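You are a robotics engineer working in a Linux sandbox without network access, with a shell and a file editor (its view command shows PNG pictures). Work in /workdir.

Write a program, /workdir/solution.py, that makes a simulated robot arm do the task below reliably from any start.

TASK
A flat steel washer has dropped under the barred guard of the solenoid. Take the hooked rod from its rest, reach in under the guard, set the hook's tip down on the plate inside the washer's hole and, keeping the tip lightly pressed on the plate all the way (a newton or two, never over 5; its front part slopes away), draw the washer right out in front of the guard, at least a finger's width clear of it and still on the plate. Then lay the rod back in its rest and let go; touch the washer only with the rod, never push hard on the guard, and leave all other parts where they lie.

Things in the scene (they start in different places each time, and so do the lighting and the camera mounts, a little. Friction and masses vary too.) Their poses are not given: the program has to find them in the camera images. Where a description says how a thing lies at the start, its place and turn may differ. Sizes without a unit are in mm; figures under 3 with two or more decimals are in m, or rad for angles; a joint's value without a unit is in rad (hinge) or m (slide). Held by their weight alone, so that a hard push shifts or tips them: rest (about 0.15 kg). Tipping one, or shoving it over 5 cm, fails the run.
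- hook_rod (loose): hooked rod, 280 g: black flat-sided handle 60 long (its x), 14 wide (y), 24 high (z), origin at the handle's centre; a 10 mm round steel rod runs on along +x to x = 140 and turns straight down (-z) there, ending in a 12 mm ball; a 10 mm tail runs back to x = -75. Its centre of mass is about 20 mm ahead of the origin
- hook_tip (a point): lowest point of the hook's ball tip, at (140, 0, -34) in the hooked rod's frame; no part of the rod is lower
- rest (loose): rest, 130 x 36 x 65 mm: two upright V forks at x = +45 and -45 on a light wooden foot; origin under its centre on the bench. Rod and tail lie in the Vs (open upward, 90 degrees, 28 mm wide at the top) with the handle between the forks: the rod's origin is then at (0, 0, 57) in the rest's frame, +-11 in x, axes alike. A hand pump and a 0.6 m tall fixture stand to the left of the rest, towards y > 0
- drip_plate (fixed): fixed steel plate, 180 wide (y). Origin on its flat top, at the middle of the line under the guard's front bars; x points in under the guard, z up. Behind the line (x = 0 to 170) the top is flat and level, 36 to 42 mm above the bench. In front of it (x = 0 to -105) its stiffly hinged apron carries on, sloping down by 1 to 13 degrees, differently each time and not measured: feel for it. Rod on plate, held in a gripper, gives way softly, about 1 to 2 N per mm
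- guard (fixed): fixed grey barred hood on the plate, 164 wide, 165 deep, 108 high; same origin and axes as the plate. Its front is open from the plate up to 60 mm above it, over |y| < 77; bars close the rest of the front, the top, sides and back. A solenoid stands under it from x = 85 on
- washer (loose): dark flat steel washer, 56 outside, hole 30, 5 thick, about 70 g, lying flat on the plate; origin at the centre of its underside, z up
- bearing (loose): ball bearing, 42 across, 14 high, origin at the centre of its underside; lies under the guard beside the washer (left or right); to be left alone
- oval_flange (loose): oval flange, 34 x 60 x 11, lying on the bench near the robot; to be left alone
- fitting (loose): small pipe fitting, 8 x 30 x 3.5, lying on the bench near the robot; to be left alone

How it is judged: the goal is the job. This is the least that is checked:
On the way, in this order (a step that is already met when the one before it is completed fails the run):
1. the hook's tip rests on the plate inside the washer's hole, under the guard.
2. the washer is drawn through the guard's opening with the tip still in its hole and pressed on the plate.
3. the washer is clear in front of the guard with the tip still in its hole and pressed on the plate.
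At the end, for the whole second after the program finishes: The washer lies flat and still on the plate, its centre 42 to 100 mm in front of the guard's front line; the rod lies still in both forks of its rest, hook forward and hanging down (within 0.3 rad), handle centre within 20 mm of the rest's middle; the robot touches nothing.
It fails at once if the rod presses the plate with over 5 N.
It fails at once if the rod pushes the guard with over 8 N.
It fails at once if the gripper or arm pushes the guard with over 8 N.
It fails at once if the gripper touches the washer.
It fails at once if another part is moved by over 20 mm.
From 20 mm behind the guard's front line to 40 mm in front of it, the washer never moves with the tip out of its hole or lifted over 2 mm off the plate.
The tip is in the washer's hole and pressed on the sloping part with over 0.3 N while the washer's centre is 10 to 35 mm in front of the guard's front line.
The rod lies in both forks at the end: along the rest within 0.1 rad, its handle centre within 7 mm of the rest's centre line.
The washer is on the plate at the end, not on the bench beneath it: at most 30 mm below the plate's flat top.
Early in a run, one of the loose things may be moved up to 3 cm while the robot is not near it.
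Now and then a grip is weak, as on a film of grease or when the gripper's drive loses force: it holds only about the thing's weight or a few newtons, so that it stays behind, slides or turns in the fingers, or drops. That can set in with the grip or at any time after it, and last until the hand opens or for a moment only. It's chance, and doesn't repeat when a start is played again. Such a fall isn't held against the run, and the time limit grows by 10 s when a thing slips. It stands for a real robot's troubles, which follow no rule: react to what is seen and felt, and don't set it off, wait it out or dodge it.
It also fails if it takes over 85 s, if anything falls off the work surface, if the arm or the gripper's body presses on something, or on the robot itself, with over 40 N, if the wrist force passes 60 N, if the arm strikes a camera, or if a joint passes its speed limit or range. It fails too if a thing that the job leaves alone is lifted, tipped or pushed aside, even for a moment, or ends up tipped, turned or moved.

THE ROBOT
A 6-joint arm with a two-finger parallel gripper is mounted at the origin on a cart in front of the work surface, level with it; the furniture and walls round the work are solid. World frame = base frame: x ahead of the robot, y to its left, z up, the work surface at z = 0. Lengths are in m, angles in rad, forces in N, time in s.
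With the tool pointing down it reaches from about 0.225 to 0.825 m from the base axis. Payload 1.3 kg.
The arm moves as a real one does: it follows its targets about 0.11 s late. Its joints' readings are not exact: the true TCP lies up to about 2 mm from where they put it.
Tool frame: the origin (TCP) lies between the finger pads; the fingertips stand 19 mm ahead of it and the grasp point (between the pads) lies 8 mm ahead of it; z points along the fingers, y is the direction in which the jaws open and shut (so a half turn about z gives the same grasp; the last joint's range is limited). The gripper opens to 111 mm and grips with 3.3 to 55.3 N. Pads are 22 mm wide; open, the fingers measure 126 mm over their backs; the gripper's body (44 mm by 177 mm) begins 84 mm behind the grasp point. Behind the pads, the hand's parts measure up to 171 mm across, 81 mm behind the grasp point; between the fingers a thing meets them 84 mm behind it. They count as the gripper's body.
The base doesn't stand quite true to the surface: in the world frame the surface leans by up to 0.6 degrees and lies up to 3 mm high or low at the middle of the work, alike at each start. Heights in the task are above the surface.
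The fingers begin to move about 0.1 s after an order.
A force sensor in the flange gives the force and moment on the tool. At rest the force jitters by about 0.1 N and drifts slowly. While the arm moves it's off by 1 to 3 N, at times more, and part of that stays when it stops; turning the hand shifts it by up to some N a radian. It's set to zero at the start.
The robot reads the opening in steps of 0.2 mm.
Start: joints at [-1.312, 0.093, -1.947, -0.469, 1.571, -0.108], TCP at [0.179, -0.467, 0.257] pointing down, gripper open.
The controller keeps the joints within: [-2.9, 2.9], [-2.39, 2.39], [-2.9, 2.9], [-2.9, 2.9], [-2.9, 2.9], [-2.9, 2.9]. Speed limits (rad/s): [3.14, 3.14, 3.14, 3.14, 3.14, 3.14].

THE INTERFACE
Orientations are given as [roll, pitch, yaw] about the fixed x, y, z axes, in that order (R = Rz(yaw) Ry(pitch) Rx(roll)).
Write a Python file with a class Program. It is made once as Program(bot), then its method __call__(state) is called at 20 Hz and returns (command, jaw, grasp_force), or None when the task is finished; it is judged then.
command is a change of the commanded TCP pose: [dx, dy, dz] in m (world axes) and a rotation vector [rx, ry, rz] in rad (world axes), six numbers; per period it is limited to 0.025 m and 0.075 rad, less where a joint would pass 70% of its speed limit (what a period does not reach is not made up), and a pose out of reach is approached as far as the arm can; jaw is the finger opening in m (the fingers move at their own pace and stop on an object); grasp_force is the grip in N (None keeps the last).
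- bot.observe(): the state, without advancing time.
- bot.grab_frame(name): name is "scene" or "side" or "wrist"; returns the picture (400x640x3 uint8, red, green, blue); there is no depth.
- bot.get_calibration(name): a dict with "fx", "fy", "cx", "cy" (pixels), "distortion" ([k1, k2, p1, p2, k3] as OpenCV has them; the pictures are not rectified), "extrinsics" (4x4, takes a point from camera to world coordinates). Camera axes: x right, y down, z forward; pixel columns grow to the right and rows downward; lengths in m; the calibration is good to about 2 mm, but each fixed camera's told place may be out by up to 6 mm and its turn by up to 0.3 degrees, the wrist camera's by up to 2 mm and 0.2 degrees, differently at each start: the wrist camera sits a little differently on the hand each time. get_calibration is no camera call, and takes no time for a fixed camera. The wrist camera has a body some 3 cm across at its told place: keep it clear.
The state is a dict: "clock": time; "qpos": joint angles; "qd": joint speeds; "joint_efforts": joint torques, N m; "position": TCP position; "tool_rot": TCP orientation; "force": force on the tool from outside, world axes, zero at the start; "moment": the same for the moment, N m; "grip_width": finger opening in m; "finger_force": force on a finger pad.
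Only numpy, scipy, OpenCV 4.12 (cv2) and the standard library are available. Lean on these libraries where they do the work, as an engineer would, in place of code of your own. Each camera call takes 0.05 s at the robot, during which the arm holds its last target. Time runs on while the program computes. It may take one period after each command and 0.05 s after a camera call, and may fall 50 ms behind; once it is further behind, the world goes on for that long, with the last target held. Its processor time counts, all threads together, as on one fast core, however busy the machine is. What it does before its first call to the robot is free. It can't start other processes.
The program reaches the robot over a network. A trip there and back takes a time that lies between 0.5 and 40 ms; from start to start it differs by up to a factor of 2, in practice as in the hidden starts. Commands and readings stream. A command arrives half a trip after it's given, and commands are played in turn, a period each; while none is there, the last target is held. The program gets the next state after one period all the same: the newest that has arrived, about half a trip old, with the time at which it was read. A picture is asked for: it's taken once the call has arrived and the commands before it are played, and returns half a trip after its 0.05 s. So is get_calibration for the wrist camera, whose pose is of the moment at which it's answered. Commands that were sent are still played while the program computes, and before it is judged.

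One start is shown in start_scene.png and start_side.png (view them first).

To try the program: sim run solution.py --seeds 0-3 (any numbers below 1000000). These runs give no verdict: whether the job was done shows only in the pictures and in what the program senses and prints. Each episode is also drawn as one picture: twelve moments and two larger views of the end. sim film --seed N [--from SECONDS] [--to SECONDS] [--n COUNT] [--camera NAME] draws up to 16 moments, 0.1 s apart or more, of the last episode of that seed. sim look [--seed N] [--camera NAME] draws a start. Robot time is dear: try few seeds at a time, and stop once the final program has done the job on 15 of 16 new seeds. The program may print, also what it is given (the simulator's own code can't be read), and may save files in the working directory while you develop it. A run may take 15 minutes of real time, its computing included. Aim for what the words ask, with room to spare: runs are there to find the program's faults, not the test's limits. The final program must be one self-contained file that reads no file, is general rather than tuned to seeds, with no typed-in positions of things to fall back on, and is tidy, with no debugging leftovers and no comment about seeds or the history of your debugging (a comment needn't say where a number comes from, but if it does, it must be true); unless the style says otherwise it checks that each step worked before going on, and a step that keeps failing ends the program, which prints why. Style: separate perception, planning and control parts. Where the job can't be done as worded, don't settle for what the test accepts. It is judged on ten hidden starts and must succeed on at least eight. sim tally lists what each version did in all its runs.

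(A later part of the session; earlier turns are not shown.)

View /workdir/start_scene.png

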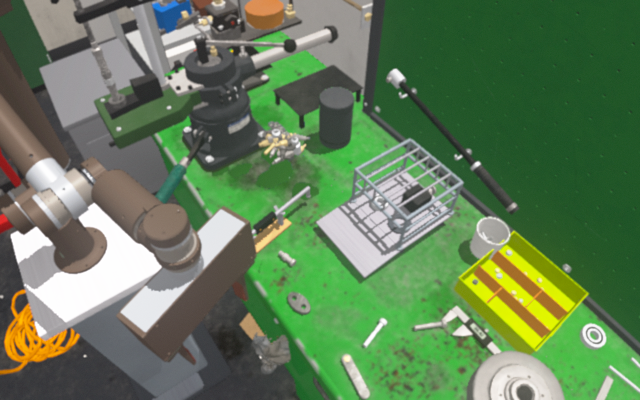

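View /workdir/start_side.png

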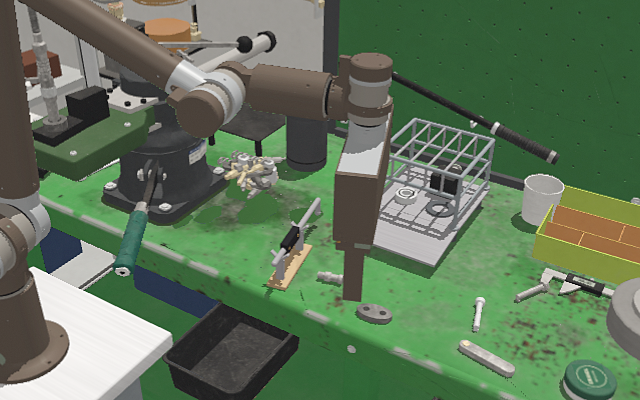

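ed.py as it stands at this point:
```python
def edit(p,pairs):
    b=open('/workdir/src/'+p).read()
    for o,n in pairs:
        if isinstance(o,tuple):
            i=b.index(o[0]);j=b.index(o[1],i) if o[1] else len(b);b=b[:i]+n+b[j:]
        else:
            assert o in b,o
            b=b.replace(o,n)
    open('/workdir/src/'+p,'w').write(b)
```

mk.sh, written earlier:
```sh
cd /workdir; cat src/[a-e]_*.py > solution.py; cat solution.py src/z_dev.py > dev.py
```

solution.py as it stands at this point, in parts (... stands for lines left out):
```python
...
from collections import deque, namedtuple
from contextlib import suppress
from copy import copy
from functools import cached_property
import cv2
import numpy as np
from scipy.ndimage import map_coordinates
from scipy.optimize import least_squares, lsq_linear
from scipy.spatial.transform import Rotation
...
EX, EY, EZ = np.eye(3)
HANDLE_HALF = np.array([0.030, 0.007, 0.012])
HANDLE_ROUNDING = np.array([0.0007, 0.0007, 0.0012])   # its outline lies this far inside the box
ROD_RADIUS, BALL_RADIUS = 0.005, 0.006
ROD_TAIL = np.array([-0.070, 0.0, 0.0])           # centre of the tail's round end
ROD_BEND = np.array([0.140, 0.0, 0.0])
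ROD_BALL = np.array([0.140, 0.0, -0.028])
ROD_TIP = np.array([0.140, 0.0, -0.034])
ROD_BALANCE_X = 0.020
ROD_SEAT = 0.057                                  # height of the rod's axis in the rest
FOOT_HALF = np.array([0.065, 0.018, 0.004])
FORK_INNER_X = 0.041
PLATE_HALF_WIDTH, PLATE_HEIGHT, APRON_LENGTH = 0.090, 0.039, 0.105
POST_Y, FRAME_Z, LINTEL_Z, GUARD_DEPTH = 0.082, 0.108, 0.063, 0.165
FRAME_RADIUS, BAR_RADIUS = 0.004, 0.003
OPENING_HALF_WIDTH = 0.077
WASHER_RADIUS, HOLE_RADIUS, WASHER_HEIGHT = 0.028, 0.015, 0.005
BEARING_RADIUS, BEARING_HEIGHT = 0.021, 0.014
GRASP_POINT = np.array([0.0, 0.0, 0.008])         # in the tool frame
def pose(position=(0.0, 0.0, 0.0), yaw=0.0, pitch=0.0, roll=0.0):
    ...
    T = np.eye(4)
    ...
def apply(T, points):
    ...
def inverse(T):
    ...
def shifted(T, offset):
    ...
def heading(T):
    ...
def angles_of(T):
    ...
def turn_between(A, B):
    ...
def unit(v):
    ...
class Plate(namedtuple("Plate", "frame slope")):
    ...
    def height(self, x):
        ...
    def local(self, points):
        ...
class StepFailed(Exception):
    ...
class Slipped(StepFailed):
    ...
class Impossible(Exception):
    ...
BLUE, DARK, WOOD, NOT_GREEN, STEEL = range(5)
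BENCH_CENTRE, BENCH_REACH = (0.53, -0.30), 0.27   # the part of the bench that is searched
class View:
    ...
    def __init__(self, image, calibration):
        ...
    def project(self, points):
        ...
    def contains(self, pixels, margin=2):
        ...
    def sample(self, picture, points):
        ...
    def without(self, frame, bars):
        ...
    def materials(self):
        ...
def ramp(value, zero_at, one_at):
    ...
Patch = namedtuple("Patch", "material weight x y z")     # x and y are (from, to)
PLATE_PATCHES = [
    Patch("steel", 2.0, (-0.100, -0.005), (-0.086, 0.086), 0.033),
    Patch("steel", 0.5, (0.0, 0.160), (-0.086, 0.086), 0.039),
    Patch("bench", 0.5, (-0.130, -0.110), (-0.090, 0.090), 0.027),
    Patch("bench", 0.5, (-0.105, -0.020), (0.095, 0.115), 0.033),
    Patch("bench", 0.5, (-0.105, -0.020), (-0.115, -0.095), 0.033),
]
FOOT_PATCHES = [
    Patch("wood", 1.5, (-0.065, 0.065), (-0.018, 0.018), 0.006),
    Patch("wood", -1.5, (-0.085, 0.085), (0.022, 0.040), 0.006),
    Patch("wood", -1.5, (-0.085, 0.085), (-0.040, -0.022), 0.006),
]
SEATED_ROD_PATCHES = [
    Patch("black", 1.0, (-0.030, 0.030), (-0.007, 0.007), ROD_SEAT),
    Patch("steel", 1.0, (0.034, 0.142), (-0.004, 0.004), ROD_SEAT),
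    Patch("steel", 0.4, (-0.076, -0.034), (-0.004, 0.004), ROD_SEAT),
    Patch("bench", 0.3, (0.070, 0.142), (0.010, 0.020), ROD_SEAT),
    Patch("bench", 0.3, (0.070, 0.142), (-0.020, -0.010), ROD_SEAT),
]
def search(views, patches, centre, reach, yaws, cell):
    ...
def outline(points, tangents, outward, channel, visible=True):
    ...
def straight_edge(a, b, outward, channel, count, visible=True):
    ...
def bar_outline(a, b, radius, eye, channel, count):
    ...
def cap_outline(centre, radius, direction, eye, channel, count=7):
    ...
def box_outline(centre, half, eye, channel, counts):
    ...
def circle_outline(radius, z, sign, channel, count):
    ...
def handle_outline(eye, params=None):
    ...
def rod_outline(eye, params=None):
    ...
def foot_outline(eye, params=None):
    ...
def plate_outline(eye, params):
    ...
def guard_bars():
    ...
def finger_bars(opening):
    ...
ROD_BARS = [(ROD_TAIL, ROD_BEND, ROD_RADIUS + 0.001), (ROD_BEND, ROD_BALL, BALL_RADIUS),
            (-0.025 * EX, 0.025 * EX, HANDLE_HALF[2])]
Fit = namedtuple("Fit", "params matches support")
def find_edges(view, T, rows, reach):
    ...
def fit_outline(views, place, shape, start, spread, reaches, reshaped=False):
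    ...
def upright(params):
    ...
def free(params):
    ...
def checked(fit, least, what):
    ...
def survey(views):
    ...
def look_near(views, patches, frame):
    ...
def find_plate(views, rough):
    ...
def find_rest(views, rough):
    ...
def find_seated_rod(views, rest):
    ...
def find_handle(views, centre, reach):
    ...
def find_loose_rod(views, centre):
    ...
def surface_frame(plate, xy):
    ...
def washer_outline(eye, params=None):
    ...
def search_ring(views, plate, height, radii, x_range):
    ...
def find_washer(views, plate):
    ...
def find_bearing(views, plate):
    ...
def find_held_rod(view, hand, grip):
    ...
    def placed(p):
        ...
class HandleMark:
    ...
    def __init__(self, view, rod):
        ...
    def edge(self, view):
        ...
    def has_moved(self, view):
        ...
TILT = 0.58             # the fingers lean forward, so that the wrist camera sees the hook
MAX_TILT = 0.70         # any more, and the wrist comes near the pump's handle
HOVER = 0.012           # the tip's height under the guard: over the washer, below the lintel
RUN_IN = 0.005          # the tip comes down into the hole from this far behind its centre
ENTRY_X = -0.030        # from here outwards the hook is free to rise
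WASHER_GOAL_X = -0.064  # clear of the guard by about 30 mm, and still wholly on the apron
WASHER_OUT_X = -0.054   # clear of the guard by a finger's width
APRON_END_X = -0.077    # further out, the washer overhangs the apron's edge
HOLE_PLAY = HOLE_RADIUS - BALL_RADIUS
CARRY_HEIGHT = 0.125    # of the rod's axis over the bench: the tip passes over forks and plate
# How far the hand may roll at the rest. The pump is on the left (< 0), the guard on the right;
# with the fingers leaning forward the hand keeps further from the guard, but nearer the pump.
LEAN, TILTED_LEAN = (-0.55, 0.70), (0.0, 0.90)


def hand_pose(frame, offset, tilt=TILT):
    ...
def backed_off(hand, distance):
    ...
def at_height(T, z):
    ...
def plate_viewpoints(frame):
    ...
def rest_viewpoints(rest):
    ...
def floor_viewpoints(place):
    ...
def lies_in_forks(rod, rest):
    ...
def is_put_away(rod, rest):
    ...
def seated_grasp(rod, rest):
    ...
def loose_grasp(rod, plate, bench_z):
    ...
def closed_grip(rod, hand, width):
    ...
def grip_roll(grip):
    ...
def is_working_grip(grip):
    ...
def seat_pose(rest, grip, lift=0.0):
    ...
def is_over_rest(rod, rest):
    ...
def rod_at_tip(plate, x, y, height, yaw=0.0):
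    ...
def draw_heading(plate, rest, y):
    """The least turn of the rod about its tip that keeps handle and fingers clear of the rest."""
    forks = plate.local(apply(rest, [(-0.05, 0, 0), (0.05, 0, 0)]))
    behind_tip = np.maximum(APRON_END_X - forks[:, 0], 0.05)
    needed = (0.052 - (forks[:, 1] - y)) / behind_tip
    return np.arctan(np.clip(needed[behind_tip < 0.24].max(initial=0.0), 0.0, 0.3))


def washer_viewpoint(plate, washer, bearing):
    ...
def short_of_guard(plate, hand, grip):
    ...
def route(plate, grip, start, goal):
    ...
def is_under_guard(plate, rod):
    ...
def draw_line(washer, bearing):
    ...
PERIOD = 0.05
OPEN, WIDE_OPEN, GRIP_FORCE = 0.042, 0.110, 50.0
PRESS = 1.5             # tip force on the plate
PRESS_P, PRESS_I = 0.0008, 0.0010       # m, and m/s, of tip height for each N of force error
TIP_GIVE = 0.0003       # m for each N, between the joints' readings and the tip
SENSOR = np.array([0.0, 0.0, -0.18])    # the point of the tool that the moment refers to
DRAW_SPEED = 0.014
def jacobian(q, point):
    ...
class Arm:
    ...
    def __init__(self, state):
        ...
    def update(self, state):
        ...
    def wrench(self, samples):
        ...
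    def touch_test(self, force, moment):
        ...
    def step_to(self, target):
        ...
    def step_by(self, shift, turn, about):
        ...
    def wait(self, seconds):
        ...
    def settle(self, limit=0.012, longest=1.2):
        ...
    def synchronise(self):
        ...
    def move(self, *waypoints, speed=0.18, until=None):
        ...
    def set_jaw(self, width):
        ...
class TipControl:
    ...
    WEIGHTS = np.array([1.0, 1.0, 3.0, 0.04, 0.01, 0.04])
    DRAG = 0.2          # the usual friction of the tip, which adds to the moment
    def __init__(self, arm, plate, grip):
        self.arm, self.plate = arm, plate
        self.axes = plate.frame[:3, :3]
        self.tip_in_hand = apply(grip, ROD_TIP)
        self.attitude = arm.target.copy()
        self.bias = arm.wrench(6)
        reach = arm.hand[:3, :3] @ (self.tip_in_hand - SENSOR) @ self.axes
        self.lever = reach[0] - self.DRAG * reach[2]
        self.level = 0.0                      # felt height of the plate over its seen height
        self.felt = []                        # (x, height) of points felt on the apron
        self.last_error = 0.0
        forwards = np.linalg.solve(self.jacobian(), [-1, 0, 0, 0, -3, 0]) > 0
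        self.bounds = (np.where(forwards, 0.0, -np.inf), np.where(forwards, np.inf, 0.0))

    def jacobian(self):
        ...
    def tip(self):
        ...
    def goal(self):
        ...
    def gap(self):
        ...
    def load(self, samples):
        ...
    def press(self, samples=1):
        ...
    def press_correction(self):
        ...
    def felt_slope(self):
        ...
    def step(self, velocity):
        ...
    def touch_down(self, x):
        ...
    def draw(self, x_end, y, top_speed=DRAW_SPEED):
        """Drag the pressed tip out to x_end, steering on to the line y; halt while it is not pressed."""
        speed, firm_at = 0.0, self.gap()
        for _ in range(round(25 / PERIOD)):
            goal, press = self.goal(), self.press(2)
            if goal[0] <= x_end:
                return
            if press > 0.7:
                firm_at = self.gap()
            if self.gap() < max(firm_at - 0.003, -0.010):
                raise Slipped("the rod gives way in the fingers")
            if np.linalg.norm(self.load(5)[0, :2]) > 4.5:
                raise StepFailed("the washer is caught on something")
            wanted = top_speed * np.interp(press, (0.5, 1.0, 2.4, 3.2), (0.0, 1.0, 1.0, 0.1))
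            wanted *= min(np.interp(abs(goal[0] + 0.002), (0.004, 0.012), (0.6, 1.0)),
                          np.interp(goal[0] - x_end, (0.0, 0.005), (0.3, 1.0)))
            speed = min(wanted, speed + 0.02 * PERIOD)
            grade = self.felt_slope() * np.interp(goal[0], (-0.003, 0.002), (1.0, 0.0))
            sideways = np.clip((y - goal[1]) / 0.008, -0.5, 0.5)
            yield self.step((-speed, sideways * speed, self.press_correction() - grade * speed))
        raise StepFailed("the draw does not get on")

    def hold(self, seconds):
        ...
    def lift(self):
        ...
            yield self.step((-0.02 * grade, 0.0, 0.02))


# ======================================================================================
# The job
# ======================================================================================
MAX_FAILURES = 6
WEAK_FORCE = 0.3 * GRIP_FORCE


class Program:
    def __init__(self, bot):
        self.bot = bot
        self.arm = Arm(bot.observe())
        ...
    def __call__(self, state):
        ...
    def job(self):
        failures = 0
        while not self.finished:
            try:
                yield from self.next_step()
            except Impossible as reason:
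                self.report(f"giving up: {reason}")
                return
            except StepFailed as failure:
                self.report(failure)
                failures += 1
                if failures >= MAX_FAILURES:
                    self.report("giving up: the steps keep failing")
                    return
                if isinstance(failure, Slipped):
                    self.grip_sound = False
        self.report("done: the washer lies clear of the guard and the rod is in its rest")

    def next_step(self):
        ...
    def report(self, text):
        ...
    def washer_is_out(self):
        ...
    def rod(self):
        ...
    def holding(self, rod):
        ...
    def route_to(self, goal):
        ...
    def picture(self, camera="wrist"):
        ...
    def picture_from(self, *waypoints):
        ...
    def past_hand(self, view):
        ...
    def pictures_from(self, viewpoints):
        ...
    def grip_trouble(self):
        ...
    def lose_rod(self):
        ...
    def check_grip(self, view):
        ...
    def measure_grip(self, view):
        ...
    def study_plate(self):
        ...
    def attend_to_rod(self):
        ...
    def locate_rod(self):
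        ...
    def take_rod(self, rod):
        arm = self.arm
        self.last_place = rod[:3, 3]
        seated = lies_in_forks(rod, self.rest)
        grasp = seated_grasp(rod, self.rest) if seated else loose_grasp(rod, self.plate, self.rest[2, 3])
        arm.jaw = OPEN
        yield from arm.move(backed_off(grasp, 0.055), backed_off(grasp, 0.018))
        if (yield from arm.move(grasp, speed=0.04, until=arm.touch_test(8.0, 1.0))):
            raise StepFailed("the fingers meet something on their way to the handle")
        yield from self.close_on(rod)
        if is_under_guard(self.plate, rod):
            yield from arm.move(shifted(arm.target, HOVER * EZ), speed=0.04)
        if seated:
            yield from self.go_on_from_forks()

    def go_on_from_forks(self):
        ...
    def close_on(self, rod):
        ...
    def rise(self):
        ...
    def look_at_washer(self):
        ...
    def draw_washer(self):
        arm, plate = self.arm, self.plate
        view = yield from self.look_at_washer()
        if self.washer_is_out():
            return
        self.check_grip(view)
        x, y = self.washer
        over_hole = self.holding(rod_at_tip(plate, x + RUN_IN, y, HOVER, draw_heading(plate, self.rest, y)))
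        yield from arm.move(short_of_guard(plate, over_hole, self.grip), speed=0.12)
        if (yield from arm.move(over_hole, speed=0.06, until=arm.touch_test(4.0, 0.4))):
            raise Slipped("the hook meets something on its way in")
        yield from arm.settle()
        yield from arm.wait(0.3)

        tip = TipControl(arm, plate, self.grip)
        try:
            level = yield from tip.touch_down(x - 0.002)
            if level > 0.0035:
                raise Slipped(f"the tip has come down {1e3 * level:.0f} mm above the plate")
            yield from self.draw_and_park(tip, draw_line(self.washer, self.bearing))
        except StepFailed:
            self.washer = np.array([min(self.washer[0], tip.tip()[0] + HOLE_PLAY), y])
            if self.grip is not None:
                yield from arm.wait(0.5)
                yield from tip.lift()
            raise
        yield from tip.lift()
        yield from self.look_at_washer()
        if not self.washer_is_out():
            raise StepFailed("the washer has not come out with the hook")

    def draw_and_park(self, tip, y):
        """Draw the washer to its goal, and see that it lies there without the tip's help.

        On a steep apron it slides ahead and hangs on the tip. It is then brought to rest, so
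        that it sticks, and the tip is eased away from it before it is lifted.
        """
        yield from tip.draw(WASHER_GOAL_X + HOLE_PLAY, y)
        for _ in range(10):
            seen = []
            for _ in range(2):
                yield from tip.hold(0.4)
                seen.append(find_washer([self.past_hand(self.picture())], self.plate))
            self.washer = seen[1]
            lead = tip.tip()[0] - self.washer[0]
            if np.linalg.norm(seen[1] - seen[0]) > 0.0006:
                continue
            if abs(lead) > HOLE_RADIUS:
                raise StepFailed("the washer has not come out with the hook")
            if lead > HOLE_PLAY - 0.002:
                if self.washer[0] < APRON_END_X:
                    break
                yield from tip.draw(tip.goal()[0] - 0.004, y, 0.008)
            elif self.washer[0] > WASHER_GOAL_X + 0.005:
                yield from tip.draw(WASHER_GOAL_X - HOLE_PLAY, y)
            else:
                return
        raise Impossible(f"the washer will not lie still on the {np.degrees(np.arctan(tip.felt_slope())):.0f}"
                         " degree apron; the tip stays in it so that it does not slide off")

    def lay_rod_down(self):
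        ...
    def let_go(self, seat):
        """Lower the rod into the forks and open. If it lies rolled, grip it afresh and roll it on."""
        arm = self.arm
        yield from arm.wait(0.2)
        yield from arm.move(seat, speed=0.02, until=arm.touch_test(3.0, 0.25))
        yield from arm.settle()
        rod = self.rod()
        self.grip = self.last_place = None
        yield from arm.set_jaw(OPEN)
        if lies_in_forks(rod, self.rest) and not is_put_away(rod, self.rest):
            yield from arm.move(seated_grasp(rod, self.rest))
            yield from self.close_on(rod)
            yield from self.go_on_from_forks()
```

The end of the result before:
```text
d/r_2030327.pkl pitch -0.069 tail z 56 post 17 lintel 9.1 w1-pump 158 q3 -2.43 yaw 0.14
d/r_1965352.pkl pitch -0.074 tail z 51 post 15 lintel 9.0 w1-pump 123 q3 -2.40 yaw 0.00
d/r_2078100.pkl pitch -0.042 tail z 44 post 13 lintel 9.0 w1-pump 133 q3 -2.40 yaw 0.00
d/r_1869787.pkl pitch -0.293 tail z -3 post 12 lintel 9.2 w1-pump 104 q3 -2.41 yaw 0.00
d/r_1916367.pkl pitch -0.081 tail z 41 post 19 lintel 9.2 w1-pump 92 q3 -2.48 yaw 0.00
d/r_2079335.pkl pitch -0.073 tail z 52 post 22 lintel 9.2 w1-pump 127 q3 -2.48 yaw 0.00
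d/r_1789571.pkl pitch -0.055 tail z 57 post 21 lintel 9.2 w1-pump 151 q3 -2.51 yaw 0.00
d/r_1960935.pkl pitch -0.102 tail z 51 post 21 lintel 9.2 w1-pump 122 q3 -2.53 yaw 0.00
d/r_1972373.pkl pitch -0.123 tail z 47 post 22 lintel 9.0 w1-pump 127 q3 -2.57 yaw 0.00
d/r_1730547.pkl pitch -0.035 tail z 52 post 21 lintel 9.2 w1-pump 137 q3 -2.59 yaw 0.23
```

```bash
cd /workdir; python3 - <<'E'
from ed import edit
edit('c_plan.py',[
("APRON_END_X = -0.077    # further out, the washer overhangs the apron's edge\n","WASHER_LAST_X = -0.080  # it is not let down the apron beyond this\nSLIDING_GRADE = 0.10    # on an apron steeper than this, it may slide by itself\n"),
("np.maximum(APRON_END_X - forks","np.maximum(WASHER_GOAL_X - HOLE_PLAY - forks"),
])
edit('d_ctrl.py',[
("        self.last_error = 0.0\n","        self.presses = []                     # the tip force, all along the draw\n        self.last_error = 0.0\n"),
("            if goal[0] <= x_end:","            self.presses.append(press)\n            if goal[0] <= x_end:"),
])
edit('e_prog.py',[
("        yield from tip.draw(WASHER_GOAL_X + HOLE_PLAY, y)\n","        yield from tip.draw(WASHER_GOAL_X + HOLE_PLAY, y)\n        if tip.felt_slope() < SLIDING_GRADE:\n            yield from tip.draw(WASHER_GOAL_X - HOLE_PLAY, y)\n"),
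("< APRON_END_X:","< WASHER_LAST_X:"),
("        yield from tip.lift()\n        yield from self.look_at_washer()\n",'''        self.report(f"drawn with {min(tip.presses):.1f} to {max(tip.presses):.1f} N on the tip, "
                    f"down a slope of {np.degrees(np.arctan(tip.felt_slope())):.1f} degrees")
        yield from tip.lift()
        yield from self.look_at_washer()
'''),
('''        self.report("done: the washer lies clear of the guard and the rod is in its rest")''',
'''        self.report(f"done: the washer's centre is {-1e3 * self.washer[0]:.0f} mm in front of the guard, "
                    "and the rod is in its rest")'''),
("WEAK_FORCE =","LAST_LOOK_TIME = 77.0   # after this there is no time left to look the finished job over\nWEAK_FORCE ="),
("""            yield from self.close_on(rod)
            yield from self.go_on_from_forks()
""","""            yield from self.close_on(rod)
            yield from self.go_on_from_forks()
        elif self.washer_is_out() and is_put_away(rod, self.rest) and arm.state["clock"] > LAST_LOOK_TIME:
            yield from arm.move(backed_off(arm.target, 0.04))
            self.report("no time for a last look at rod and washer")
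            self.finished = True
"""),
])
E
sh mk.sh; cat solution.py; awk 'length>110{print FILENAME": "FNR}' solution.py
```

```text
"""Draw a washer out from under a barred guard with a hooked rod, then put the rod back.

Perception fits the parts' known shapes to the pictures, planning turns the poses found into
hand poses, control moves the arm, and Program runs the steps and checks each of them.
Units are m, rad, N and s.
"""
from collections import deque, namedtuple
from contextlib import suppress
from copy import copy
from functools import cached_property

import cv2
import numpy as np
from scipy.ndimage import map_coordinates
from scipy.optimize import least_squares, lsq_linear
from scipy.spatial.transform import Rotation

cv2.setNumThreads(1)

# ======================================================================================
# Geometry
# ======================================================================================
EX, EY, EZ = np.eye(3)

HANDLE_HALF = np.array([0.030, 0.007, 0.012])
HANDLE_ROUNDING = np.array([0.0007, 0.0007, 0.0012])   # its outline lies this far inside the box
ROD_RADIUS, BALL_RADIUS = 0.005, 0.006
ROD_TAIL = np.array([-0.070, 0.0, 0.0])           # centre of the tail's round end
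ROD_BEND = np.array([0.140, 0.0, 0.0])
ROD_BALL = np.array([0.140, 0.0, -0.028])
ROD_TIP = np.array([0.140, 0.0, -0.034])
ROD_BALANCE_X = 0.020
ROD_SEAT = 0.057                                  # height of the rod's axis in the rest
FOOT_HALF = np.array([0.065, 0.018, 0.004])
FORK_INNER_X = 0.041
PLATE_HALF_WIDTH, PLATE_HEIGHT, APRON_LENGTH = 0.090, 0.039, 0.105
POST_Y, FRAME_Z, LINTEL_Z, GUARD_DEPTH = 0.082, 0.108, 0.063, 0.165
FRAME_RADIUS, BAR_RADIUS = 0.004, 0.003
OPENING_HALF_WIDTH = 0.077
WASHER_RADIUS, HOLE_RADIUS, WASHER_HEIGHT = 0.028, 0.015, 0.005
BEARING_RADIUS, BEARING_HEIGHT = 0.021, 0.014
GRASP_POINT = np.array([0.0, 0.0, 0.008])         # in the tool frame


def pose(position=(0.0, 0.0, 0.0), yaw=0.0, pitch=0.0, roll=0.0):
    """4x4 transform with R = Rz(yaw) Ry(pitch) Rx(roll)."""
    T = np.eye(4)
    T[:3, :3] = Rotation.from_euler("xyz", [roll, pitch, yaw]).as_matrix()
    T[:3, 3] = position
    return T


def apply(T, points):
    return np.asarray(points, float) @ T[:3, :3].T + T[:3, 3]


def inverse(T):
    return np.linalg.inv(T)


def shifted(T, offset):
    """T moved by an offset in world axes."""
    return pose(offset) @ T


def heading(T):
    return np.arctan2(T[1, 0], T[0, 0])


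def angles_of(T):
    """Roll, pitch and yaw."""
    return Rotation.from_matrix(T[:3, :3]).as_euler("xyz")


def turn_between(A, B):
    """Rotation vector, in world axes, that takes A's axes to B's."""
    return Rotation.from_matrix(B[:3, :3] @ A[:3, :3].T).as_rotvec()


def unit(v):
    return v / np.maximum(np.linalg.norm(v, axis=-1, keepdims=True), 1e-12)


class Plate(namedtuple("Plate", "frame slope")):
    """The plate's frame, which is also the guard's, and the apron's slope."""

    def height(self, x):
        """Height of the surface at x, in the plate's frame."""
        return np.minimum(x, 0.0) * np.tan(self.slope)

    def local(self, points):
        return apply(inverse(self.frame), points)


class StepFailed(Exception):
    """A step did not have the result it should have."""


class Slipped(StepFailed):
    """The rod has moved in the fingers, or left them."""


class Impossible(Exception):
    """The job cannot be done, however often it is tried."""


# ======================================================================================
# Perception
# ======================================================================================
# Channels in which outlines are sought. Each falls from the inside of an outline to its
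# outside, except STEEL, which may be lighter or darker than what lies behind it.
BLUE, DARK, WOOD, NOT_GREEN, STEEL = range(5)
BENCH_CENTRE, BENCH_REACH = (0.53, -0.30), 0.27   # the part of the bench that is searched


class View:
    """One calibrated picture."""

    def __init__(self, image, calibration):
        self.frame = np.array(calibration["extrinsics"], float)
        self.eye = self.frame[:3, 3]
        self.focal = np.array([calibration["fx"], calibration["fy"]])
        self.centre = np.array([calibration["cx"], calibration["cy"]])
        self.distortion = np.array(calibration["distortion"], float)
        self.rgb = image.astype(np.float32)
        r, g, b = cv2.split(cv2.GaussianBlur(self.rgb, (0, 0), 0.6))
        self.grey = (r + g + b) / 3
        self.channels = np.stack([b, -60 * np.log(self.grey + 20), r - g, (r + b) / 2 - g, b])
        self.hidden = np.zeros_like(self.grey)

    def project(self, points):
        """Pixels of world points (cv2.projectPoints is too slow here: it adds a Jacobian)."""
        p = (np.asarray(points) - self.eye) @ self.frame[:3, :3]
        n = np.clip(p[..., :2] / np.maximum(p[..., 2:], 1e-3), -1.2, 1.2)
        x, y = n[..., 0], n[..., 1]
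        k1, k2, p1, p2, k3 = self.distortion
        r2 = x * x + y * y
        radial = 1 + r2 * (k1 + r2 * (k2 + r2 * k3))
        n = np.stack([x * radial + 2 * p1 * x * y + p2 * (r2 + 2 * x * x),
                      y * radial + 2 * p2 * x * y + p1 * (r2 + 2 * y * y)], -1)
        return n * self.focal + self.centre

    def contains(self, pixels, margin=2):
        size = np.array(self.grey.shape[::-1])
        return np.all((pixels >= margin) & (pixels < size - 1 - margin), axis=-1)

    def sample(self, picture, points):
        """Values of a picture-sized array at a 2-D grid of world points."""
        pixels = self.project(points).astype(np.float32)
        return cv2.remap(picture, pixels, None, cv2.INTER_LINEAR)

    def without(self, frame, bars):
        """This view, with the pixels covered by some bars (from, to, radius) marked as hidden."""
        view = copy(self)
        view.hidden = self.hidden.copy()
        for a, b, radius in bars:
            points = apply(frame, np.linspace(a, b, 6))
            widths = 2 * (radius + 0.001) * self.focal[0] / np.linalg.norm(points - self.eye, axis=1)
            pixels = self.project(points).round().astype(int)
            for p, q, width in zip(pixels, pixels[1:], widths):
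                cv2.line(view.hidden, tuple(p), tuple(q), 1.0, int(width + 1.5))
        return view

    @cached_property
    def materials(self):
        """Soft masks of the materials that can be told by colour."""
        r, g, b = cv2.split(self.rgb + 4)
        top = np.maximum(np.maximum(r, g), b)
        saturation = 1 - np.minimum(np.minimum(r, g), b) / top
        green = g / np.maximum(r, b)
        level = np.percentile(g[::4, ::4], 70)
        return {
            "steel": ramp(saturation, 0.28, 0.16) * ramp(top / level, 0.45, 0.8),
            "black": ramp(top / level, 0.55, 0.35) * ramp(green, 1.3, 1.1),
            "wood": ramp(r / g, 1.05, 1.14) * ramp(g / b, 1.1, 1.22) * ramp(top / level, 0.45, 0.7),
            "bench": ramp(green, 1.08, 1.3),
        }


def ramp(value, zero_at, one_at):
    return np.clip((value - zero_at) / (one_at - zero_at), 0, 1).astype(np.float32)


# ---- Rough search: flat patches of known material, tried at every place and heading ----
Patch = namedtuple("Patch", "material weight x y z")     # x and y are (from, to)

PLATE_PATCHES = [
    Patch("steel", 2.0, (-0.100, -0.005), (-0.086, 0.086), 0.033),
    Patch("steel", 0.5, (0.0, 0.160), (-0.086, 0.086), 0.039),
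    Patch("bench", 0.5, (-0.130, -0.110), (-0.090, 0.090), 0.027),
    Patch("bench", 0.5, (-0.105, -0.020), (0.095, 0.115), 0.033),
    Patch("bench", 0.5, (-0.105, -0.020), (-0.115, -0.095), 0.033),
]
FOOT_PATCHES = [
    Patch("wood", 1.5, (-0.065, 0.065), (-0.018, 0.018), 0.006),
    Patch("wood", -1.5, (-0.085, 0.085), (0.022, 0.040), 0.006),
    Patch("wood", -1.5, (-0.085, 0.085), (-0.040, -0.022), 0.006),
]
SEATED_ROD_PATCHES = [
    Patch("black", 1.0, (-0.030, 0.030), (-0.007, 0.007), ROD_SEAT),
    Patch("steel", 1.0, (0.034, 0.142), (-0.004, 0.004), ROD_SEAT),
    Patch("steel", 0.4, (-0.076, -0.034), (-0.004, 0.004), ROD_SEAT),
    Patch("bench", 0.3, (0.070, 0.142), (0.010, 0.020), ROD_SEAT),
    Patch("bench", 0.3, (0.070, 0.142), (-0.020, -0.010), ROD_SEAT),
]


def search(views, patches, centre, reach, yaws, cell):
    """Best (x, y, yaw) of a patch model within reach of centre, and its score (1 = perfect)."""
    extent = max(np.hypot(np.abs(p.x).max(), np.abs(p.y).max()) for p in patches)
    k, n = int(extent / cell) + 1, int(reach / cell)
    axis = np.arange(-n - k, n + k + 1) * cell
    gx, gy = np.meshgrid(centre[0] + axis, centre[1] + axis)
    layers = {}
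    for key in {(p.material, p.z) for p in patches}:
        grid = np.dstack([gx, gy, np.full_like(gx, key[1])])
        layers[key] = sum(v.sample(v.materials[key[0]], grid) for v in views) / len(views)
    kx, ky = np.meshgrid(axis[n:n + 2 * k + 1], axis[n:n + 2 * k + 1])
    best = (-np.inf, None)
    for yaw in yaws:
        u, v = kx * np.cos(yaw) + ky * np.sin(yaw), ky * np.cos(yaw) - kx * np.sin(yaw)
        kernels = dict.fromkeys(layers, 0)
        for p in patches:
            depth = np.minimum(np.minimum(u - p.x[0], p.x[1] - u), np.minimum(v - p.y[0], p.y[1] - v))
            area = ramp(depth, -cell / 2, cell / 2)
            kernels[p.material, p.z] = kernels[p.material, p.z] + area * (p.weight / area.sum())
        score = sum(cv2.matchTemplate(layers[key], kernels[key], cv2.TM_CCORR) for key in layers)
        _, top, _, (i, j) = cv2.minMaxLoc(score)
        if top > best[0]:
            best = (top, np.array([gx[j + k, i + k], gy[j + k, i + k], yaw]))
    return best[1], best[0] / sum(max(p.weight, 0) for p in patches)


# ---- Outlines: rows of (point, tangent, outward direction, channel, visible) ----
def outline(points, tangents, outward, channel, visible=True):
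    rows = np.empty((len(points), 11))
    rows[:, :3], rows[:, 3:6], rows[:, 6:9] = points, tangents, outward
    rows[:, 9], rows[:, 10] = channel, visible
    return rows


def straight_edge(a, b, outward, channel, count, visible=True):
    a, b = np.asarray(a, float), np.asarray(b, float)
    along = (np.arange(count)[:, None] + 0.5) / count
    return outline(a + along * (b - a), unit(b - a), outward, channel, visible)


def bar_outline(a, b, radius, eye, channel, count):
    a, b = np.asarray(a, float), np.asarray(b, float)
    side = unit(np.cross(b - a, eye - a))
    return np.vstack([straight_edge(a + s * radius, b + s * radius, s, channel, count)
                      for s in (side, -side)])


def cap_outline(centre, radius, direction, eye, channel, count=7):
    """The part of a ball's outline that lies towards a direction."""
    ray = unit(eye - centre)
    u = unit(direction - ray * (direction @ ray))
    v = np.cross(ray, u)
    angle = np.linspace(-1.0, 1.0, count)[:, None]
    outward = np.cos(angle) * u + np.sin(angle) * v
    return outline(centre + radius * outward, np.cos(angle) * v - np.sin(angle) * u, outward, channel)


def box_outline(centre, half, eye, channel, counts):
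    """A box's edges; those between a face that is seen and one that is not are visible."""
    rows, axes, e = [], np.eye(3), eye - centre
    for i, j, k in ((0, 1, 2), (1, 2, 0), (2, 0, 1)):
        for sj, sk in ((1, 1), (1, -1), (-1, 1), (-1, -1)):
            middle = centre + sj * half[j] * axes[j] + sk * half[k] * axes[k]
            run = 0.85 * half[i] * axes[i]
            visible = (sj * e[j] > half[j]) != (sk * e[k] > half[k])
            rows.append(straight_edge(middle - run, middle + run, sj * axes[j] + sk * axes[k],
                                      channel, counts[i], visible))
    return np.vstack(rows)


def circle_outline(radius, z, sign, channel, count):
    angle = np.linspace(0, 2 * np.pi, count, endpoint=False)[:, None]
    radial = np.cos(angle) * EX + np.sin(angle) * EY
    return outline(radius * radial + z * EZ, np.cross(EZ, radial), sign * radial, channel)


def handle_outline(eye, params=None):
    return box_outline(np.zeros(3), HANDLE_HALF - HANDLE_ROUNDING, eye, DARK, (12, 4, 4))


def rod_outline(eye, params=None):
    hook = np.vstack([bar_outline(ROD_BEND - 0.006 * EZ, ROD_BALL + 0.004 * EZ, ROD_RADIUS, eye, STEEL, 6),
                      cap_outline(ROD_BALL, BALL_RADIUS, -EZ, eye, STEEL, 9)])
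    sight = unit(eye[1:] - hook[:, 1:3])
    along = np.maximum(-np.sum(hook[:, 1:3] * sight, axis=1, keepdims=True), 0)
    hook[:, 10] = np.linalg.norm(hook[:, 1:3] + along * sight, axis=1) > ROD_RADIUS + 0.001
    return np.vstack([
        handle_outline(eye),
        hook,
        bar_outline((0.056, 0, 0), ROD_BEND - 0.006 * EX, ROD_RADIUS, eye, STEEL, 16),
        bar_outline(ROD_TAIL, (-0.058, 0, 0), ROD_RADIUS, eye, STEEL, 4),
        cap_outline(ROD_BEND, ROD_RADIUS, unit(EX + 0.3 * EZ), eye, STEEL),
        cap_outline(ROD_TAIL, ROD_RADIUS, -EX, eye, STEEL),
    ])


def foot_outline(eye, params=None):
    return box_outline(FOOT_HALF[2] * EZ, FOOT_HALF, eye, WOOD, (20, 8, 1))


def plate_outline(eye, params):
    slope = params[4]
    front = -APRON_LENGTH * np.array([np.cos(slope), 0, np.sin(slope)])
    side = PLATE_HALF_WIDTH * EY
    rows = [straight_edge(front - side, front + side, -EX, BLUE, 24)]
    for s in (1, -1):
        rows.append(straight_edge(front + s * side, 0.15 * front + s * side, s * EY, BLUE, 14))
        post = straight_edge((0, s * POST_Y, 0.015), (0, s * POST_Y, FRAME_Z), s * EY, NOT_GREEN, 14)
        rail = straight_edge((0, s * POST_Y, FRAME_Z), (0.06, s * POST_Y, FRAME_Z), s * EY, NOT_GREEN, 8)
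        for bar in (post, rail):
            across = unit(np.cross(bar[0, 3:6], eye - bar[0, :3]))
            bar[:, :3] += FRAME_RADIUS * across * np.sign(s * across[1])
            rows.append(bar)
    return np.vstack(rows)


def guard_bars():
    """The guard's bars as (from, to, radius)."""
    y, z, d = POST_Y, FRAME_Z, GUARD_DEPTH
    bars = [((0, -y, z), (0, y, z), FRAME_RADIUS), ((0, -y, LINTEL_Z), (0, y, LINTEL_Z), BAR_RADIUS)]
    for s in (y, -y):
        bars += [((0, s, 0), (0, s, z), FRAME_RADIUS), ((0, s, z), (d, s, z), FRAME_RADIUS),
                 ((0, s, LINTEL_Z), (d, s, LINTEL_Z), BAR_RADIUS), ((0, s, 0.022), (d, s, 0.022), BAR_RADIUS)]
    for s in y * np.array([-0.6, -0.2, 0.2, 0.6]):
        bars += [((0, s, LINTEL_Z), (0, s, z), BAR_RADIUS), ((0, s, z), (d, s, z), BAR_RADIUS)]
    return bars


def finger_bars(opening):
    """Bars, in the tool frame, that cover the fingers."""
    bars = []
    for s in (1, -1):
        y = s * (opening / 2 + 0.004)
        bars += [((x, y, 0.016), (x, y, -0.050), 0.007) for x in (-0.007, 0.007)]
        bars.append(((0, y + s * 0.004, -0.020), (0, y + s * 0.014, -0.075), 0.010))
    return bars


ROD_BARS = [(ROD_TAIL, ROD_BEND, ROD_RADIUS + 0.001), (ROD_BEND, ROD_BALL, BALL_RADIUS),
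            (-0.025 * EX, 0.025 * EX, HANDLE_HALF[2])]


# ---- Fine fit: move a model until its outline lies on the pictures' edges ----
# matches: outline points that lie on an edge; support: their share of those in sight.
Fit = namedtuple("Fit", "params matches support")


def find_edges(view, T, rows, reach):
< truncated lines 356-995 >
...OD)):
            yield self.step((0.0, 0.0, self.press_correction()))

    def lift(self):
        """Raise the tip to hover height, square to the surface so as not to nudge the washer."""
        grade = self.felt_slope() if self.goal()[0] < 0 else 0.0
        for _ in range(round(HOVER / 0.02 / PERIOD)):
            yield self.step((-0.02 * grade, 0.0, 0.02))


# ======================================================================================
# The job
# ======================================================================================
MAX_FAILURES = 6
LAST_LOOK_TIME = 77.0   # after this there is no time left to look the finished job over
WEAK_FORCE = 0.3 * GRIP_FORCE


class Program:
    def __init__(self, bot):
        self.bot = bot
        self.arm = Arm(bot.observe())
        self.plate = self.rest = self.washer = self.bearing = None
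        self.grip = None                      # the rod's pose in the hand, while it is held
        self.mark = None                      # shows whether the handle moves in the fingers
        self.grip_sound = False               # held fit for work, and has not slipped
        self.last_place = None                # where the rod was last seen or held, if not at the rest
        self.finished = False
        self.steps = self.job()

    def __call__(self, state):
        self.arm.update(state)
        try:
            trouble = self.grip_trouble()
            command = self.steps.throw(trouble) if trouble else next(self.steps)
        except StopIteration:
            return None
        return command, self.arm.jaw, GRIP_FORCE

    def job(self):
        failures = 0
        while not self.finished:
            try:
                yield from self.next_step()
            except Impossible as reason:
                self.report(f"giving up: {reason}")
                return
            except StepFailed as failure:
                self.report(failure)
                failures += 1
                if failures >= MAX_FAILURES:
                    self.report("giving up: the steps keep failing")
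                    return
                if isinstance(failure, Slipped):
                    self.grip_sound = False
        self.report(f"done: the washer's centre is {-1e3 * self.washer[0]:.0f} mm in front of the guard, "
                    "and the rod is in its rest")

    def next_step(self):
        if self.washer is None:
            return self.study_plate()
        if self.grip is None:
            return self.attend_to_rod()
        if self.grip_sound and not self.washer_is_out():
            return self.draw_washer()
        return self.lay_rod_down()

    # ---- Helpers ----
    def report(self, text):
        print(f"{self.arm.state['clock']:5.1f} s  {text}")

    def washer_is_out(self):
        return self.washer[0] < WASHER_OUT_X

    def rod(self):
        return self.arm.hand @ self.grip

    def holding(self, rod):
        """The hand pose that gives the held rod a pose."""
        return rod @ inverse(self.grip)

    def route_to(self, goal):
        return route(self.plate, self.grip, self.arm.target, goal)

    def picture(self, camera="wrist"):
        return View(self.bot.grab_frame(camera), self.bot.get_calibration(camera))

    def picture_from(self, *waypoints):
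        yield from self.arm.move(*waypoints)
        yield from self.arm.settle()
        return self.picture()

    def past_hand(self, view):
        """A wrist view with the fingers, and what they hold, marked as hidden."""
        view = view.without(self.arm.hand, finger_bars(self.arm.state["grip_width"]))
        return view if self.grip is None else view.without(self.rod(), ROD_BARS)

    def pictures_from(self, viewpoints):
        views = []
        for viewpoint in viewpoints:
            views.append(self.past_hand((yield from self.picture_from(viewpoint))))
        return views

    def grip_trouble(self):
        """What the fingers feel to be wrong with the grip, if anything."""
        if self.grip is None:
            return None
        if self.arm.state["grip_width"] < 0.008:
            self.lose_rod()
            return Slipped("the rod has left the fingers")
        if self.grip_sound and self.arm.state["finger_force"] < WEAK_FORCE:
            return Slipped("the fingers have lost their force")
        return None

    def lose_rod(self):
        self.last_place, self.grip = self.rod()[:3, 3], None

    def check_grip(self, view):
        if self.mark.has_moved(view):
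            raise Slipped("the handle has shifted in the fingers")

    def measure_grip(self, view):
        """Correct the rod's pose in the hand if a view over the bench shows that it has changed."""
        seen, clear = find_held_rod(view, self.arm.hand, self.grip)
        moved = np.linalg.norm(apply(seen, ROD_TIP) - apply(self.grip, ROD_TIP))
        if self.mark.has_moved(view) or (self.grip_sound and clear and moved > 0.004):
            self.grip, self.mark = seen, HandleMark(view, self.arm.hand @ seen)
            self.grip_sound = self.grip_sound and is_working_grip(seen)

    # ---- Steps ----
    def study_plate(self):
        if self.rest is None:
            rough, self.rest = survey([self.picture("scene"), self.picture("side")])
            self.plate = Plate(rough, 0.0)
        views = yield from self.pictures_from(plate_viewpoints(self.plate.frame))
        self.plate = find_plate(views, self.plate.frame)
        self.bearing = find_bearing(views, self.plate)
        self.washer = find_washer(views, self.plate)
        yield from self.arm.synchronise()

    def attend_to_rod(self):
        """With an empty hand: find the rod, and take it unless the job is seen to be done."""
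        rod = yield from self.locate_rod()
        if self.washer_is_out() and is_put_away(rod, self.rest):
            views = yield from self.pictures_from(plate_viewpoints(self.plate.frame)[1:])
            self.washer = find_washer(views, self.plate)
            self.finished = self.washer_is_out()
        else:
            yield from self.take_rod(rod)

    def locate_rod(self):
        arm = self.arm
        if arm.jaw < OPEN:
            yield from arm.set_jaw(OPEN)
        if arm.target[2, 3] < 0.115:
            clear = backed_off(arm.target, 0.035)
            yield from arm.move(clear, at_height(clear, max(clear[2, 3], 0.135)))
        arm.jaw = WIDE_OPEN
        place = self.rest[:3, 3] if self.last_place is None else self.last_place
        try:
            if np.linalg.norm((place - self.rest[:3, 3])[:2]) > 0.04:
                return find_loose_rod((yield from self.pictures_from(floor_viewpoints(place))), place)
            views = yield from self.pictures_from(rest_viewpoints(self.rest))
            self.rest = find_rest(views, self.rest)
            try:
                return find_seated_rod(views, self.rest)
            except StepFailed:
                return find_loose_rod(views, place)
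        except StepFailed:
            with suppress(StepFailed):
                self.last_place, _ = find_handle([self.picture("scene"), self.picture("side")], place, 0.13)
            raise

    def take_rod(self, rod):
        arm = self.arm
        self.last_place = rod[:3, 3]
        seated = lies_in_forks(rod, self.rest)
        grasp = seated_grasp(rod, self.rest) if seated else loose_grasp(rod, self.plate, self.rest[2, 3])
        arm.jaw = OPEN
        yield from arm.move(backed_off(grasp, 0.055), backed_off(grasp, 0.018))
        if (yield from arm.move(grasp, speed=0.04, until=arm.touch_test(8.0, 1.0))):
            raise StepFailed("the fingers meet something on their way to the handle")
        yield from self.close_on(rod)
        if is_under_guard(self.plate, rod):
            yield from arm.move(shifted(arm.target, HOVER * EZ), speed=0.04)
        if seated:
            yield from self.go_on_from_forks()

    def go_on_from_forks(self):
        """Lift a rod that is held fit for work and wanted for it; roll any other towards hook down."""
        arm = self.arm
        if self.grip_sound and not self.washer_is_out():
            view = yield from self.picture_from(at_height(arm.target, CARRY_HEIGHT))
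            self.check_grip(view)
            self.measure_grip(view)
        else:
            seat = self.holding(seat_pose(self.rest, self.grip))
            yield from arm.move(shifted(arm.target, 0.008 * EZ), shifted(seat, 0.008 * EZ))
            yield from self.let_go(seat)

    def close_on(self, rod):
        arm = self.arm
        yield from arm.settle()
        yield from arm.set_jaw(0.0)
        width = arm.state["grip_width"]
        if not 0.011 < width < 0.029:
            raise StepFailed(f"the fingers closed to {1e3 * width:.0f} mm, which is not the handle")
        if arm.state["finger_force"] < WEAK_FORCE:
            raise StepFailed("the fingers have closed without force")
        self.grip = closed_grip(rod, arm.hand, width)
        self.grip_sound = is_working_grip(self.grip)
        self.mark = HandleMark(self.picture(), self.rod())

    def rise(self):
        """Bring the held rod to carrying height, backing out level if its hook is under the guard."""
        arm, plate = self.arm, self.plate
        if is_under_guard(plate, self.rod()):
            yield from arm.move(short_of_guard(plate, arm.target, self.grip), speed=0.07)
        if arm.target[2, 3] < CARRY_HEIGHT - 0.01:
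            yield from arm.move(at_height(arm.target, CARRY_HEIGHT))

    def look_at_washer(self):
        yield from self.rise()
        viewpoint = self.holding(washer_viewpoint(self.plate, self.washer, self.bearing))
        view = yield from self.picture_from(*self.route_to(viewpoint))
        self.washer = find_washer([self.past_hand(view)], self.plate)
        bearing = find_bearing([self.past_hand(view)], self.plate)
        self.bearing = self.bearing if bearing is None else bearing
        return view

    def draw_washer(self):
        arm, plate = self.arm, self.plate
        view = yield from self.look_at_washer()
        if self.washer_is_out():
            return
        self.check_grip(view)
        x, y = self.washer
        over_hole = self.holding(rod_at_tip(plate, x + RUN_IN, y, HOVER, draw_heading(plate, self.rest, y)))
        yield from arm.move(short_of_guard(plate, over_hole, self.grip), speed=0.12)
        if (yield from arm.move(over_hole, speed=0.06, until=arm.touch_test(4.0, 0.4))):
            raise Slipped("the hook meets something on its way in")
        yield from arm.settle()
        yield from arm.wait(0.3)

        tip = TipControl(arm, plate, self.grip)
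        try:
            level = yield from tip.touch_down(x - 0.002)
            if level > 0.0035:
                raise Slipped(f"the tip has come down {1e3 * level:.0f} mm above the plate")
            yield from self.draw_and_park(tip, draw_line(self.washer, self.bearing))
        except StepFailed:
            self.washer = np.array([min(self.washer[0], tip.tip()[0] + HOLE_PLAY), y])
            if self.grip is not None:
                yield from arm.wait(0.5)
                yield from tip.lift()
            raise
        self.report(f"drawn with {min(tip.presses):.1f} to {max(tip.presses):.1f} N on the tip, "
                    f"down a slope of {np.degrees(np.arctan(tip.felt_slope())):.1f} degrees")
        yield from tip.lift()
        yield from self.look_at_washer()
        if not self.washer_is_out():
            raise StepFailed("the washer has not come out with the hook")

    def draw_and_park(self, tip, y):
        """Draw the washer to its goal, and see that it lies there without the tip's help.

        On a steep apron it slides ahead and hangs on the tip. It is then brought to rest, so
        that it sticks, and the tip is eased away from it before it is lifted.
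        """
        yield from tip.draw(WASHER_GOAL_X + HOLE_PLAY, y)
        if tip.felt_slope() < SLIDING_GRADE:
            yield from tip.draw(WASHER_GOAL_X - HOLE_PLAY, y)
        for _ in range(10):
            seen = []
            for _ in range(2):
                yield from tip.hold(0.4)
                seen.append(find_washer([self.past_hand(self.picture())], self.plate))
            self.washer = seen[1]
            lead = tip.tip()[0] - self.washer[0]
            if np.linalg.norm(seen[1] - seen[0]) > 0.0006:
                continue
            if abs(lead) > HOLE_RADIUS:
                raise StepFailed("the washer has not come out with the hook")
            if lead > HOLE_PLAY - 0.002:
                if self.washer[0] < WASHER_LAST_X:
                    break
                yield from tip.draw(tip.goal()[0] - 0.004, y, 0.008)
            elif self.washer[0] > WASHER_GOAL_X + 0.005:
                yield from tip.draw(WASHER_GOAL_X - HOLE_PLAY, y)
            else:
                return
        raise Impossible(f"the washer will not lie still on the {np.degrees(np.arctan(tip.felt_slope())):.0f}"
                         " degree apron; the tip stays in it so that it does not slide off")

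    def lay_rod_down(self):
        arm = self.arm
        height = CARRY_HEIGHT + (0.01 if self.grip_sound else 0.03)
        carried = not is_over_rest(self.rod(), self.rest)
        if carried:
            yield from self.rise()
            beside = short_of_guard(self.plate, hand_pose(self.rest, (-0.035, -0.085, height)), self.grip)
            view = yield from self.picture_from(*self.route_to(beside))
            try:
                self.rest = find_rest([self.past_hand(view)], self.rest)
            except StepFailed as failure:
                self.report(f"{failure}; going by where it was last seen")
        above = self.holding(seat_pose(self.rest, self.grip, height - ROD_SEAT))
        view = yield from self.picture_from(*(self.route_to(above) if carried else [above]))
        self.measure_grip(view)
        seat = self.holding(seat_pose(self.rest, self.grip))
        yield from arm.move(shifted(seat, 0.05 * EZ), shifted(seat, 0.014 * EZ), speed=0.13)
        yield from self.let_go(seat)

    def let_go(self, seat):
        """Lower the rod into the forks and open. If it lies rolled, grip it afresh and roll it on."""
        arm = self.arm
        yield from arm.wait(0.2)
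        yield from arm.move(seat, speed=0.02, until=arm.touch_test(3.0, 0.25))
        yield from arm.settle()
        rod = self.rod()
        self.grip = self.last_place = None
        yield from arm.set_jaw(OPEN)
        if lies_in_forks(rod, self.rest) and not is_put_away(rod, self.rest):
            yield from arm.move(seated_grasp(rod, self.rest))
            yield from self.close_on(rod)
            yield from self.go_on_from_forks()
        elif self.washer_is_out() and is_put_away(rod, self.rest) and arm.state["clock"] > LAST_LOOK_TIME:
            yield from arm.move(backed_off(arm.target, 0.04))
            self.report("no time for a last look at rod and washer")
            self.finished = True
solution.py: 498
```

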